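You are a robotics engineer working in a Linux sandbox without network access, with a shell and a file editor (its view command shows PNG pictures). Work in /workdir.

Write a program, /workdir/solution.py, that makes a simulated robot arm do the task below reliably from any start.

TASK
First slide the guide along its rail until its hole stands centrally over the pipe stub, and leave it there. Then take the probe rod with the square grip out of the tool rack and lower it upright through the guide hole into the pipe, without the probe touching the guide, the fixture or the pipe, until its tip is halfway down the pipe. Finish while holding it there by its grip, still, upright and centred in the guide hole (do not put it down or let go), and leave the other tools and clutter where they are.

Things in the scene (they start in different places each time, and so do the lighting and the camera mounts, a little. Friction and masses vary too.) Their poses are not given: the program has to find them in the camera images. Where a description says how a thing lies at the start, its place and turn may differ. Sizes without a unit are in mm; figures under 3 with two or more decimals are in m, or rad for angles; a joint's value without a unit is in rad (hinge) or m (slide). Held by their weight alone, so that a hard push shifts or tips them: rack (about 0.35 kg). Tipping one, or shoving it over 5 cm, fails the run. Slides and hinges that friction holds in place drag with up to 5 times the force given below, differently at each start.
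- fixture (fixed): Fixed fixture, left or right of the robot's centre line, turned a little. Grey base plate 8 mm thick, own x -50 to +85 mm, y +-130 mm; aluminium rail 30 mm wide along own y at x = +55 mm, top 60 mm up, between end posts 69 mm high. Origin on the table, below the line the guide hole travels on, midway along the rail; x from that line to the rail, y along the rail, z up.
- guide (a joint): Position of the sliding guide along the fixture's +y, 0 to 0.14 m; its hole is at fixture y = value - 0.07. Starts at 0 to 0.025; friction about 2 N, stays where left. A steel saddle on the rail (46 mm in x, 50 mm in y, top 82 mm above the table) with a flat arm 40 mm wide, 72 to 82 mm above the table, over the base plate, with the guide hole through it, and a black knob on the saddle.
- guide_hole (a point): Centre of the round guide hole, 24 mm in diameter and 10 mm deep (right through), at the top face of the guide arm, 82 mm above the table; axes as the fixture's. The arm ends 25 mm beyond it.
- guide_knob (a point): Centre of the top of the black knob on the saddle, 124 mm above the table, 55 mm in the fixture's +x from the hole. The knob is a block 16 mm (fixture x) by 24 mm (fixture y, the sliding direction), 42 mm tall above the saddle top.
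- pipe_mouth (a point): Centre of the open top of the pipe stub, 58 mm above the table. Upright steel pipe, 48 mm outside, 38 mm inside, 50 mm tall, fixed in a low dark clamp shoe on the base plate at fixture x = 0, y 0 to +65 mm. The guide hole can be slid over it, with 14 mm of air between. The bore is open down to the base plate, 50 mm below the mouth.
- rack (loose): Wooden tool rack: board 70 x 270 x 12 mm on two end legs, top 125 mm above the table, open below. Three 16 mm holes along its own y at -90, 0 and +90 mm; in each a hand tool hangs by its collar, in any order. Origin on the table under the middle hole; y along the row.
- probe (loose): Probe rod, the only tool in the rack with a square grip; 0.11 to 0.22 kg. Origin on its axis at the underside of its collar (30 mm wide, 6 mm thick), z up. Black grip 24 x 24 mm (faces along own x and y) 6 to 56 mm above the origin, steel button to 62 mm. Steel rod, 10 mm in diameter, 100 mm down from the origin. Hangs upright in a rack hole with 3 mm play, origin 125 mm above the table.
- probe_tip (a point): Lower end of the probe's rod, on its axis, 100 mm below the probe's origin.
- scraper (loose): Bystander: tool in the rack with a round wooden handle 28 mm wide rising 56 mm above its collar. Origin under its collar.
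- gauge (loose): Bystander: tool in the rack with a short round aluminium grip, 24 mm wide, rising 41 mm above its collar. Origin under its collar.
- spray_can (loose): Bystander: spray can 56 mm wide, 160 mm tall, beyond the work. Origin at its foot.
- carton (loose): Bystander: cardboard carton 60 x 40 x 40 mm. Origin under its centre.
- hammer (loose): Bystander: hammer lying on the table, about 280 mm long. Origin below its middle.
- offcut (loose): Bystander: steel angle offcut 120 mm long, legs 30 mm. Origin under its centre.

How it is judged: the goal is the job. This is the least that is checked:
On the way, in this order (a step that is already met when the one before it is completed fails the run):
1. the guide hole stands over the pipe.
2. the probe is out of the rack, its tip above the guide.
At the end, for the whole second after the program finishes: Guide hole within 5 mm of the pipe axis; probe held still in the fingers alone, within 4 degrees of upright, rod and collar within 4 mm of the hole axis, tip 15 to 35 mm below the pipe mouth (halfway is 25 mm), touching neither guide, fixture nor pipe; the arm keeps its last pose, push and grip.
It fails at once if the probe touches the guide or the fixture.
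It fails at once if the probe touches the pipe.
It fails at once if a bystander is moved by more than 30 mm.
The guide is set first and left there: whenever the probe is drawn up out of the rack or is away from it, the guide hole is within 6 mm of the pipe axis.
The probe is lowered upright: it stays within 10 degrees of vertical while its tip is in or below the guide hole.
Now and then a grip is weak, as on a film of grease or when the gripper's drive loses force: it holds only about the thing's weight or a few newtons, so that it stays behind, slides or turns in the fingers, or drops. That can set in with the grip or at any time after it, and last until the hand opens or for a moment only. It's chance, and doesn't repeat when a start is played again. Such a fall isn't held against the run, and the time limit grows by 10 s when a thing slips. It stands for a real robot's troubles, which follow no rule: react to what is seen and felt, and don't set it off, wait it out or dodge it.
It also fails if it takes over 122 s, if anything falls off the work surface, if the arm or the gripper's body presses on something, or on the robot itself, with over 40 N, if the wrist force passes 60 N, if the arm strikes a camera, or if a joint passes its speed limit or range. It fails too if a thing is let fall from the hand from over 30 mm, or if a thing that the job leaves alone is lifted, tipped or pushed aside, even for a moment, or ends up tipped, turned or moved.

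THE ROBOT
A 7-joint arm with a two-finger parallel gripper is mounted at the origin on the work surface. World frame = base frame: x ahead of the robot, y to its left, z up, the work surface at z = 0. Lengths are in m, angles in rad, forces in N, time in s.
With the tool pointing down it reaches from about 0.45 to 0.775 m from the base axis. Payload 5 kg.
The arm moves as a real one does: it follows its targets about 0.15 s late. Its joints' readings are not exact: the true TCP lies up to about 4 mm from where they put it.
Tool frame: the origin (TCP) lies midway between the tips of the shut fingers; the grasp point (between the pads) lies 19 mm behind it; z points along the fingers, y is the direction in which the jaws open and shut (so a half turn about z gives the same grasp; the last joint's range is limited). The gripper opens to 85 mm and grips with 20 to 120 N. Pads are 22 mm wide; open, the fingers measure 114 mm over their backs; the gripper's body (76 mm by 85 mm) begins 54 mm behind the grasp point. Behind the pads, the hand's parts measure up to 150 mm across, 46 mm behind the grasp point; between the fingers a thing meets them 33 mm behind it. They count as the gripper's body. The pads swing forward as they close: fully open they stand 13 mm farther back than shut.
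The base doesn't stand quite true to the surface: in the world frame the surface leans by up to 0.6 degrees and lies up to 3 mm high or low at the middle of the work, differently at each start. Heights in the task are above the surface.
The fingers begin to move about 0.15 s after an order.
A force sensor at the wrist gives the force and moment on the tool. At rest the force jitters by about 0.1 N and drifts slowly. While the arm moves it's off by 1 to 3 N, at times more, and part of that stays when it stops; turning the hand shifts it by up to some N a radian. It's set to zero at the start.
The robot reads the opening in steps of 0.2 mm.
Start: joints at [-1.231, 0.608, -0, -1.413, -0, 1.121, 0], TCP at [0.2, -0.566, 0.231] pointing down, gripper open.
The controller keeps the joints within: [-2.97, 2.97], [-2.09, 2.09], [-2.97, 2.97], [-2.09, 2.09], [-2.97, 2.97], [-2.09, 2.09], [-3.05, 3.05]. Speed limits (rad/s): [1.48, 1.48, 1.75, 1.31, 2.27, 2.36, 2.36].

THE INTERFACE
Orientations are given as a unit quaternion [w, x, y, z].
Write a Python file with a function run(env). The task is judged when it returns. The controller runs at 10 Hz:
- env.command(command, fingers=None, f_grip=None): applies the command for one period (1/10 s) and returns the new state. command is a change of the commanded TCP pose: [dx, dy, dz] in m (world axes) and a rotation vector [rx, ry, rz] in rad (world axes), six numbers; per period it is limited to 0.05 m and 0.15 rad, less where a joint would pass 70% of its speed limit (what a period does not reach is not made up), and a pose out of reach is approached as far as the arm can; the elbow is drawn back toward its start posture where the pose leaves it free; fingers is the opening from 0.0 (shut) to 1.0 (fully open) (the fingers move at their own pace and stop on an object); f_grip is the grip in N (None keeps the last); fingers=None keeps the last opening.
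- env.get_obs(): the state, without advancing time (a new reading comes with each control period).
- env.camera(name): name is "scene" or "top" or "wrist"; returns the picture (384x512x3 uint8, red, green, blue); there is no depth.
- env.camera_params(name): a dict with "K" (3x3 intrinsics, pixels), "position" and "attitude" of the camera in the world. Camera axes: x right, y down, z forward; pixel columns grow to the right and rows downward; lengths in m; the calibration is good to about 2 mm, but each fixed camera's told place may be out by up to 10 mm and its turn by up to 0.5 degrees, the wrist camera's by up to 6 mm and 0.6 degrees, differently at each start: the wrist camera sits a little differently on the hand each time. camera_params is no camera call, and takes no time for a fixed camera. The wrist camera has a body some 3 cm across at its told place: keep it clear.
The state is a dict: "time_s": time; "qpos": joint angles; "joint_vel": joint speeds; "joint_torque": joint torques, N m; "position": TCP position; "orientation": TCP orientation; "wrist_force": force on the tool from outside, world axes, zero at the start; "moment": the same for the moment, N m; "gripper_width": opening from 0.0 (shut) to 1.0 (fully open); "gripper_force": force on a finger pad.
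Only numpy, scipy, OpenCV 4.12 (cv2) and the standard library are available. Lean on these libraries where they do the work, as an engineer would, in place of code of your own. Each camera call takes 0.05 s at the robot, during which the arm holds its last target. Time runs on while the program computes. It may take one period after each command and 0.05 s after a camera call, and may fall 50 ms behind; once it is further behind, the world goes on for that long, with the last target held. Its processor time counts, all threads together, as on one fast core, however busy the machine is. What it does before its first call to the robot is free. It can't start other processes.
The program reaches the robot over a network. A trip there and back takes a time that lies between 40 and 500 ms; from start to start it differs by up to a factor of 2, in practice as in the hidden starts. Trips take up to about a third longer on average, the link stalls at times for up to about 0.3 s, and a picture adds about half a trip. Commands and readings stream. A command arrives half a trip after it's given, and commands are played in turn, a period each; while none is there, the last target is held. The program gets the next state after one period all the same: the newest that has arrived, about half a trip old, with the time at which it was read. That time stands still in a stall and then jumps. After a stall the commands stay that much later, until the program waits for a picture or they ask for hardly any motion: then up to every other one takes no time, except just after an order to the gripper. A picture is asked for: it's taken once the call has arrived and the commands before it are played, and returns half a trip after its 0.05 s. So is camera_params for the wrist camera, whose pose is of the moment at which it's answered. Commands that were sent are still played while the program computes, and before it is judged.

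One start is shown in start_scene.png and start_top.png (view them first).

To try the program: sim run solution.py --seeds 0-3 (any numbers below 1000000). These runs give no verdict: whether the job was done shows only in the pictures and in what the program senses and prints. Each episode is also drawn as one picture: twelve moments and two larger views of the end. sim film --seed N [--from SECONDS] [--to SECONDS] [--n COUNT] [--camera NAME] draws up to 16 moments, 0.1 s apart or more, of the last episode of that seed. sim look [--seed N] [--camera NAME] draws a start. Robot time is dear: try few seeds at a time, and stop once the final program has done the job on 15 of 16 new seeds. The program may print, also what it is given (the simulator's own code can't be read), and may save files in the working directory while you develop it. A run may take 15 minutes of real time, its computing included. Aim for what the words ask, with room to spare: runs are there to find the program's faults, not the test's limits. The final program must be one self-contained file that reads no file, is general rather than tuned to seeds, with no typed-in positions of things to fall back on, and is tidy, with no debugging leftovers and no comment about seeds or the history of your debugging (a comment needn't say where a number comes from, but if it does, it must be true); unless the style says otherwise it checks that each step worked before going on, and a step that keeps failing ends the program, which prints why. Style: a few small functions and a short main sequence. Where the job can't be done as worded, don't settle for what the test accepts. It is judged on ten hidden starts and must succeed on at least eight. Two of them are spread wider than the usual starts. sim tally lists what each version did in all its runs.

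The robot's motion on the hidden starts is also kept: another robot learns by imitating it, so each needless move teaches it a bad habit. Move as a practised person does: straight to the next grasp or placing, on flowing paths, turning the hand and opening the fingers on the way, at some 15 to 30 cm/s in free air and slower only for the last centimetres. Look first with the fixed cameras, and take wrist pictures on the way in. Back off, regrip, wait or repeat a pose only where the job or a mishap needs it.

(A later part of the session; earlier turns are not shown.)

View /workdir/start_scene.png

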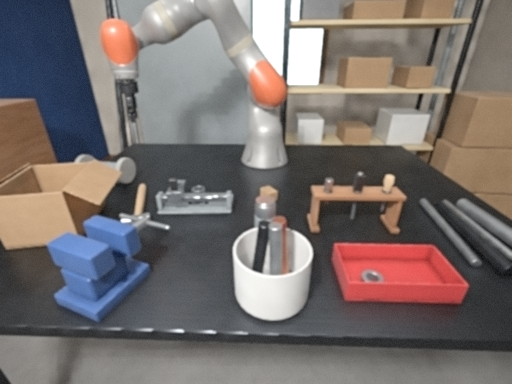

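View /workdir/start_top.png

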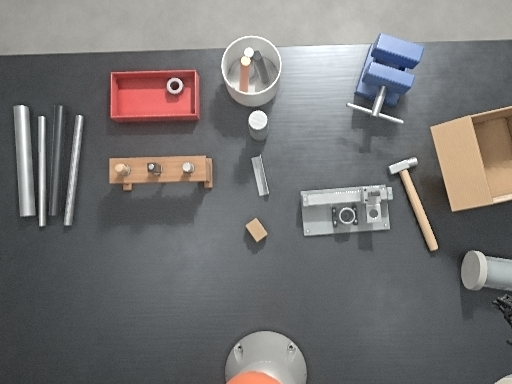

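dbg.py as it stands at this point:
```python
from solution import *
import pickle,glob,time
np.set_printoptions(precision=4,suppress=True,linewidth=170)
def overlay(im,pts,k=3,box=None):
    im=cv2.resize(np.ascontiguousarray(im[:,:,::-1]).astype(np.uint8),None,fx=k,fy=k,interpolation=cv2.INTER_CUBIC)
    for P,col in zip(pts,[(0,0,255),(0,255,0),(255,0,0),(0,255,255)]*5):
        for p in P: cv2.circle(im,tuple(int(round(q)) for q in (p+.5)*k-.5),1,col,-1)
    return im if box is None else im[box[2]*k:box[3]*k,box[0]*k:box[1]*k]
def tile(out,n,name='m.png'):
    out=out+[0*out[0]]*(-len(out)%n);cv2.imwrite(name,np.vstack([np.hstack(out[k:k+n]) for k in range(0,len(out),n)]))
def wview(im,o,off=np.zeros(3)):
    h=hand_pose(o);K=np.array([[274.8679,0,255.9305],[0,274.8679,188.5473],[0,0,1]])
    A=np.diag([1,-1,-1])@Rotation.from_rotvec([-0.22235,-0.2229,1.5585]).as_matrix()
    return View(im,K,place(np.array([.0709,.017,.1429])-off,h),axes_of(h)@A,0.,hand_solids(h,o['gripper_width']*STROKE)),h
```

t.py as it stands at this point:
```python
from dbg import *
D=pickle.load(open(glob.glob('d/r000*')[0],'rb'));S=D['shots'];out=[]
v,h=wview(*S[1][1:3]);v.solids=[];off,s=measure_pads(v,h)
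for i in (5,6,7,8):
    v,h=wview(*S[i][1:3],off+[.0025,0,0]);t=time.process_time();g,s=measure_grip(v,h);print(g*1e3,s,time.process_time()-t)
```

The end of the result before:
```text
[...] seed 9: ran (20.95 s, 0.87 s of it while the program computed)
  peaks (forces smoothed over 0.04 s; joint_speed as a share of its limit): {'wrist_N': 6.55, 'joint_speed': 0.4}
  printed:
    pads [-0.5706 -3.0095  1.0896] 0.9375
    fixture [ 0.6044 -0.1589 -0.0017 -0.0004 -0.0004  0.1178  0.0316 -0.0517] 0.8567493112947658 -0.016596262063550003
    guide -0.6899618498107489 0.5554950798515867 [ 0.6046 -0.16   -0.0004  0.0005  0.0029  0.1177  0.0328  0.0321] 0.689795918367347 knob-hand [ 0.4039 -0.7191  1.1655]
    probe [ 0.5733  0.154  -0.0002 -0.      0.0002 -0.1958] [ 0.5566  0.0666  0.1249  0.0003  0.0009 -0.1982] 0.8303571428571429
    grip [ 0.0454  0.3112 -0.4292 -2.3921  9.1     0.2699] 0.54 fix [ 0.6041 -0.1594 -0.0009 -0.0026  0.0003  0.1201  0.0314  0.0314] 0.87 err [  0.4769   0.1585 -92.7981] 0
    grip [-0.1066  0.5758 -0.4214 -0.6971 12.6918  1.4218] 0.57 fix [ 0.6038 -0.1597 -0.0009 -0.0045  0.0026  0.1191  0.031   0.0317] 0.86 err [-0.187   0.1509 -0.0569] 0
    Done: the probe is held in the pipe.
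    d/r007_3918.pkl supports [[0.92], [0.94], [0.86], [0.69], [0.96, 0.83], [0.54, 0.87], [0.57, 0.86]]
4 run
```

```bash
cd /workdir; ls -t pics | head -3; cp pics/$(ls -t pics | grep _7.png | head -1) m2.png; python3 - <<'E'
from dbg import *
out=[]
for n in range(5,11):
    D=pickle.load(open(glob.glob('d/r%03d_*'%n)[0],'rb'))
    for i in(-2,-1): im,F=D['fits'][i];out.append(overlay(im,[p[0] for p in F],4,(215,330,140,310)))
tile(out,4)
E
```

View /workdir/m2.png

View /workdir/m.png

```text
film_14_9.png
film_14_8.png
film_14_7.png
```

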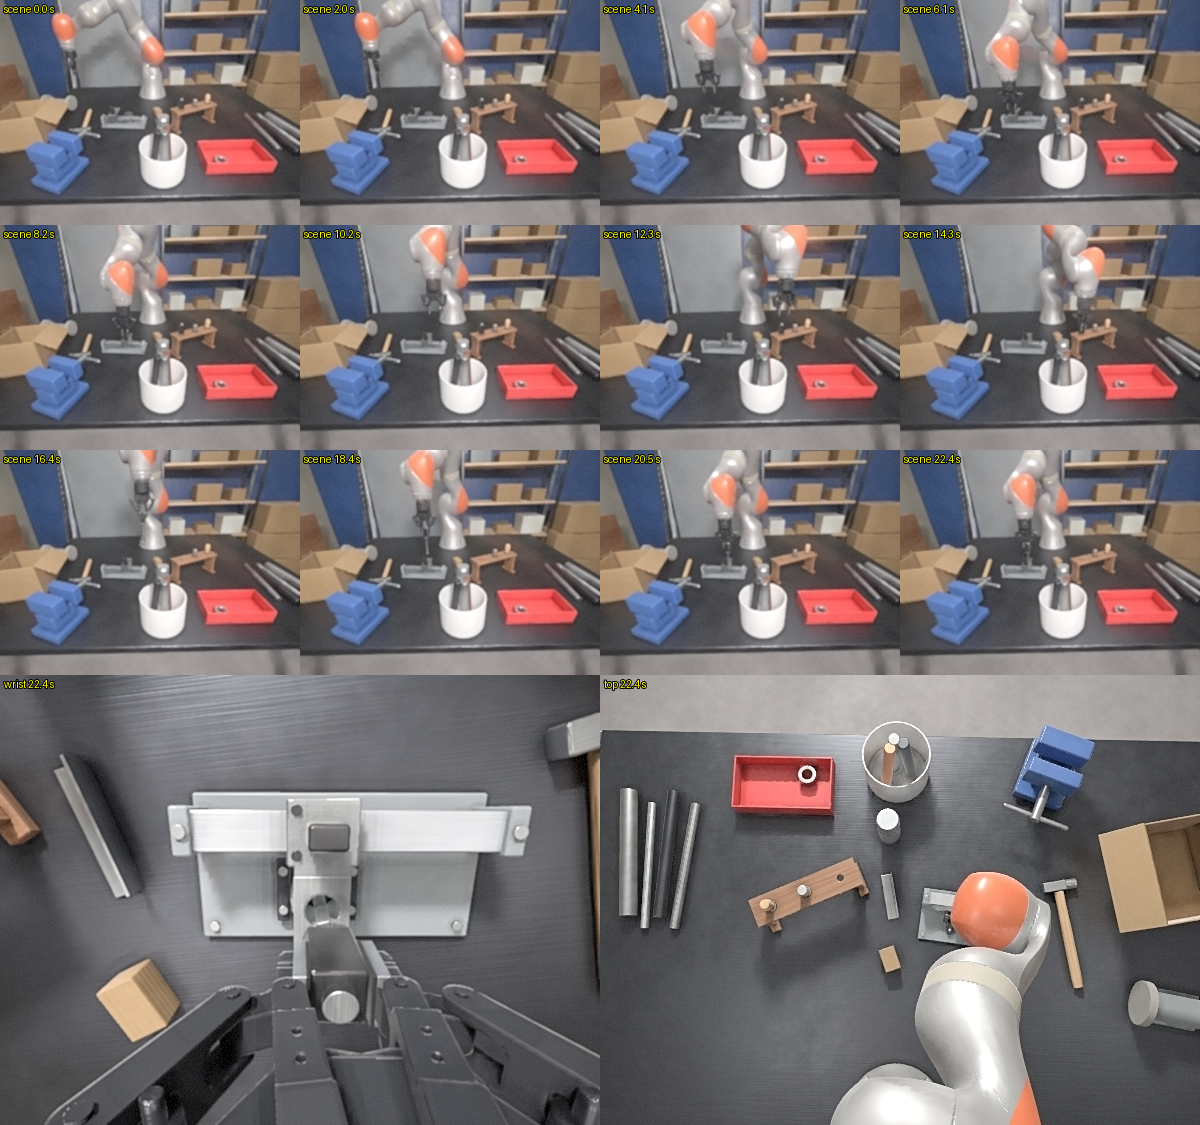

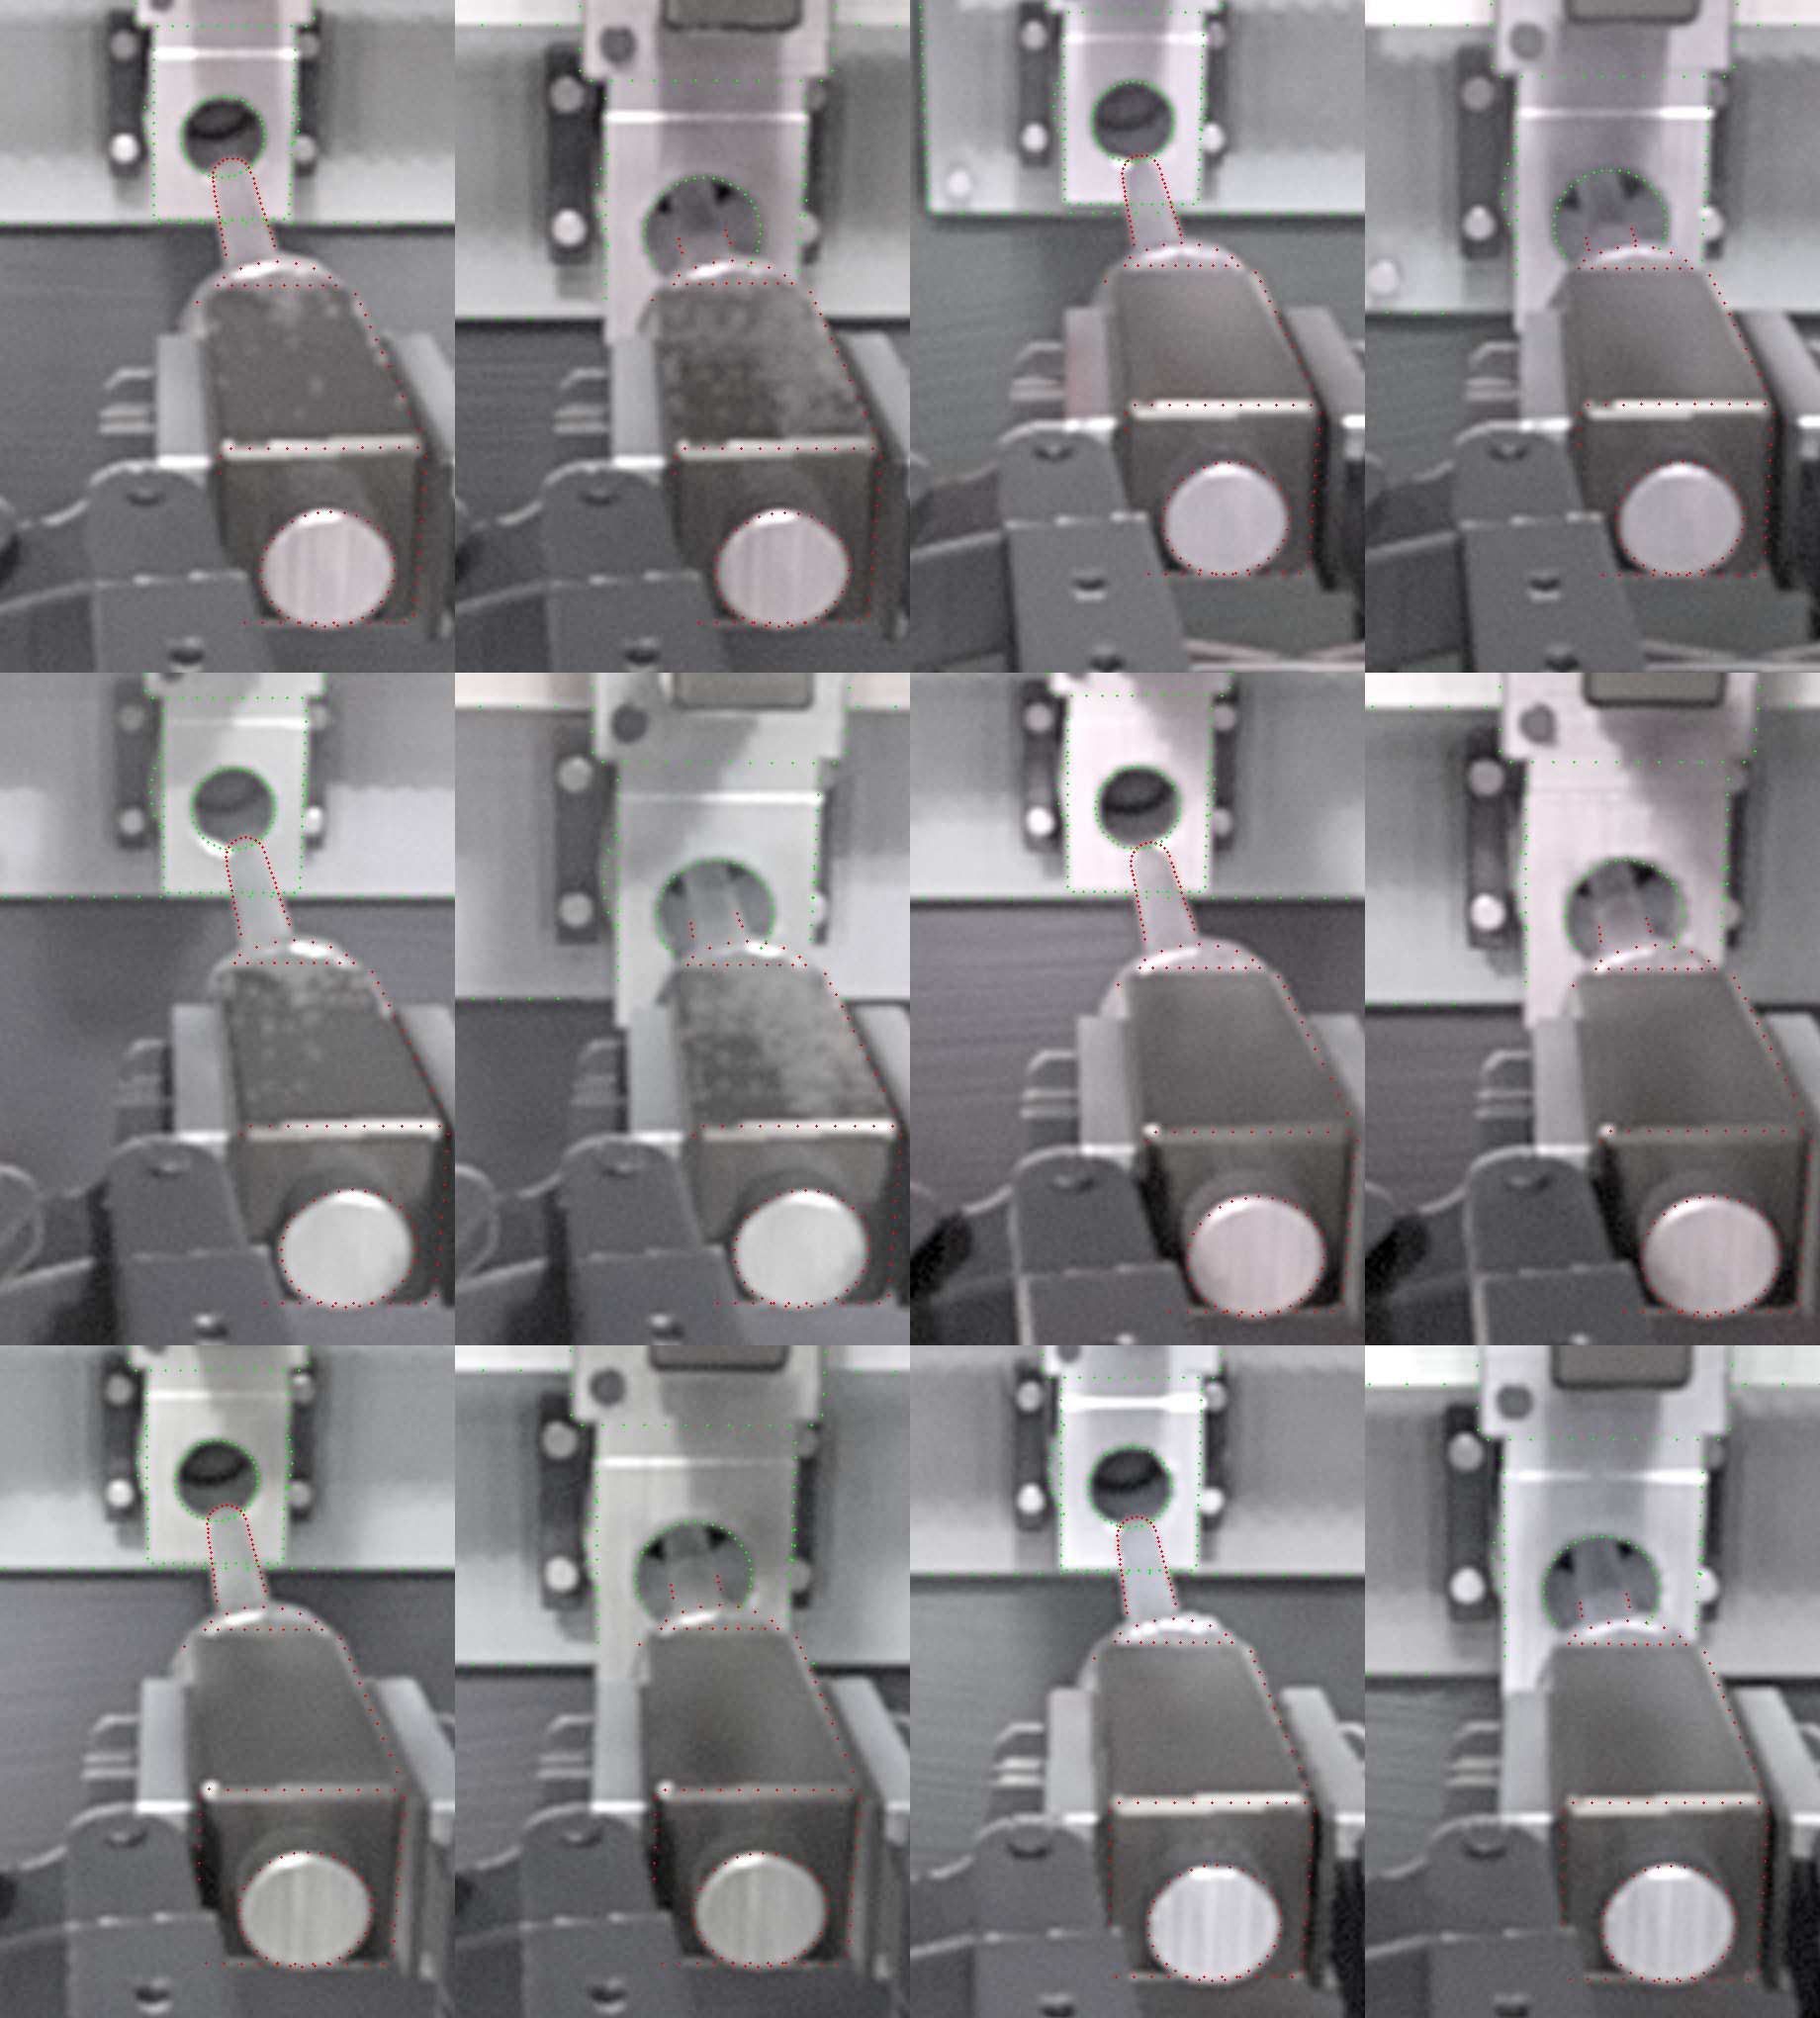

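```bash
cd /workdir; cat >> dbg.py <<'E'
def load(n):
    D=pickle.load(open(glob.glob('d/r%03d_*'%n)[0],'rb'));S=D['shots']
    v,h=wview(*S[1][1:3]);v.solids=[];D['off']=measure_pads(v,h)[0];return D
E
cat > t.py <<'E'
from dbg import *
for n in (3,4,5,6,7,8,9,10):
    D=load(n);S=D['shots'];F=D['fits'][-1][1][-1][1]
    for i in(-2,-1):
        v,h=wview(*S[i][1:3],D['off']);sol=fixture_solids(F)
        seated=held_pose(h,np.zeros(6));E=HELD_PROBE[v.visible(place(HELD_PROBE,seated),probe_solids(seated)+sol)]
        G=grid([0],[0],np.arange(-36,5)*MM,[0],np.radians(span(20,1)),[0]);far=(abs(G[:,2]+.001)>.004)|(abs(G[:,4])>.06)
        a=v.best(E,held_pose(h,G[~far]));P=held_pose(h,G[far]);b=v.best(E,P);g=G[far][(P==b[0]).all(1)][0]
        x,s=v.fit(lambda g:place(HELD_PROBE,held_pose(h,g)),g,np.array([.3,1,2,8,20,10])*MM,probe_solids(b[0])+sol)
        print(n,i,'true %.3f false %.3f'%(a[1],b[1]),g[[2,4]],'->',x[[2,4]],round(s,2))
    P=np.array([o['position'] for c,f,o in D['log']]);q=np.array([o['qpos'] for c,f,o in D['log']]);qd=np.array([o['joint_vel'] for c,f,o in D['log']])
    d=np.linalg.norm(P+[0,0,.3-.36],axis=1);print('   elbow err',abs(np.arccos((d*d-.42**2-.4**2)/(2*.42*.4))+q[:,3]).max(),'q4',q[:,3].min(),q[:,3].max(),'minr',np.hypot(*P[:,:2].T).min(),abs(qd).max(0))
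D=pickle.load(open('d/e0_88101.pkl','rb'));p=D['top'][0];M=[]
for f in sorted(glob.glob('top/*.png')):
    v=View(cv2.imread(f)[:,:,::-1],p['K'],p['position'],matrix(p['attitude']));R=spot_rack(v)
    grip=np.vstack([circle(11,z,16)[:,0] for z in(30,45,56)])
    c=np.sort([np.percentile(sample(v.image,v.project(place(grip+s,R))).max(1),40) for s in SLOTS]);M.append(c[1]-c[0])
print(np.sort(M).round())
E
python3 t.py
```

```text
3 -2 true 0.587 false 0.553 [-0.004  -0.1047] -> [-0.0043 -0.1011] 0.54
3 -1 true 0.589 false 0.558 [-0.004  -0.1047] -> [-0.0043 -0.0981] 0.57
   elbow err 0.0014720728206167877 q4 -1.5676724860693356 -1.071335639602763 minr 0.5265972084548952 [0.4634 0.3205 0.2025 0.4834 0.1224 0.454  0.6225]
4 -2 true 0.630 false 0.569 [0.     0.0698] -> [-0.0003  0.0398] 0.56
4 -1 true 0.635 false 0.607 [-0.003  -0.0873] -> [-0.0029 -0.0786] 0.57
   elbow err 0.0014243921534982107 q4 -2.0116636119270233 -1.2746608007378817 minr 0.40379955268953305 [0.5792 0.4087 0.2545 0.5884 0.1357 0.4855 0.6233]
5 -2 true 0.563 false 0.537 [-0.001   0.0698] -> [-0.001   0.0505] 0.52
5 -1 true 0.568 false 0.539 [-0.003  -0.0698] -> [-0.0034 -0.052 ] 0.66
   elbow err 0.0018954798306174414 q4 -1.9669086824647 -1.2552637308165957 minr 0.43030114709594897 [0.4985 0.3609 0.2599 0.5338 0.1202 0.5417 0.7089]
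6 -2 true 0.614 false 0.550 [-0.001   0.0698] -> [-0.0017  0.0394] 0.61
6 -1 true 0.564 false 0.560 [-0.005  -0.0873] -> [-0.0047 -0.0825] 0.69
   elbow err 0.001842875828106827 q4 -1.9408004455016739 -0.9687812807605602 minr 0.43007859057819414 [0.5547 0.3785 0.2465 0.5468 0.1138 0.4388 0.6528]
7 -2 true 0.561 false 0.513 [0.001  0.0698] -> [0.0006 0.0579] 0.51
7 -1 true 0.567 false 0.535 [0.001  0.0698] -> [0.0008 0.0656] 0.48
   elbow err 0.0014493363756740152 q4 -1.6160142792303185 -1.0669873952475666 minr 0.5604624614759505 [0.4456 0.3465 0.1959 0.5243 0.1151 0.4654 0.8668]
8 -2 true 0.631 false 0.562 [-0.001   0.0698] -> [-0.0011  0.0312] 0.76
8 -1 true 0.600 false 0.548 [-0.001   0.0698] -> [-0.001   0.0343] 0.75
   elbow err 0.002769360987123548 q4 -2.0929585305559053 -1.4131978947485138 minr 0.37039245942519183 [0.656  0.4046 0.3322 0.6317 0.2031 0.5303 0.6592]
9 -2 true 0.594 false 0.534 [-0.004  -0.1047] -> [-0.0047 -0.1083] 0.53
9 -1 true 0.554 false 0.541 [-0.005  -0.1222] -> [-0.0048 -0.1108] 0.62
   elbow err 0.0018473435944856842 q4 -1.7893267336938317 -1.3360272900797923 minr 0.5025673241418732 [0.4653 0.3601 0.2156 0.3818 0.1077 0.5125 0.355 ]
10 -2 true 0.619 false 0.560 [-0.004  -0.1047] -> [-0.0045 -0.1124] 0.55
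10 -1 true 0.605 false 0.577 [-0.004  -0.0873] -> [-0.0038 -0.0806] 0.6
   elbow err 0.0014387997515110662 q4 -1.9472691828853002 -1.1954684030637859 minr 0.4276718319738793 [0.5937 0.3932 0.256  0.5602 0.135  0.4595 0.4052]
[ 33.  43.  44.  46.  60.  61.  63.  64.  65.  66.  68.  69.  71.  71.  74.  75.  76.  77.  78.  78.  79.  79.  79.  82.  83.  83.  84.  85.  87.  87.  87.  89.  89.
  91.  91.  91.  91.  92.  93.  94.  96. 101. 105. 107. 111. 123.]
```

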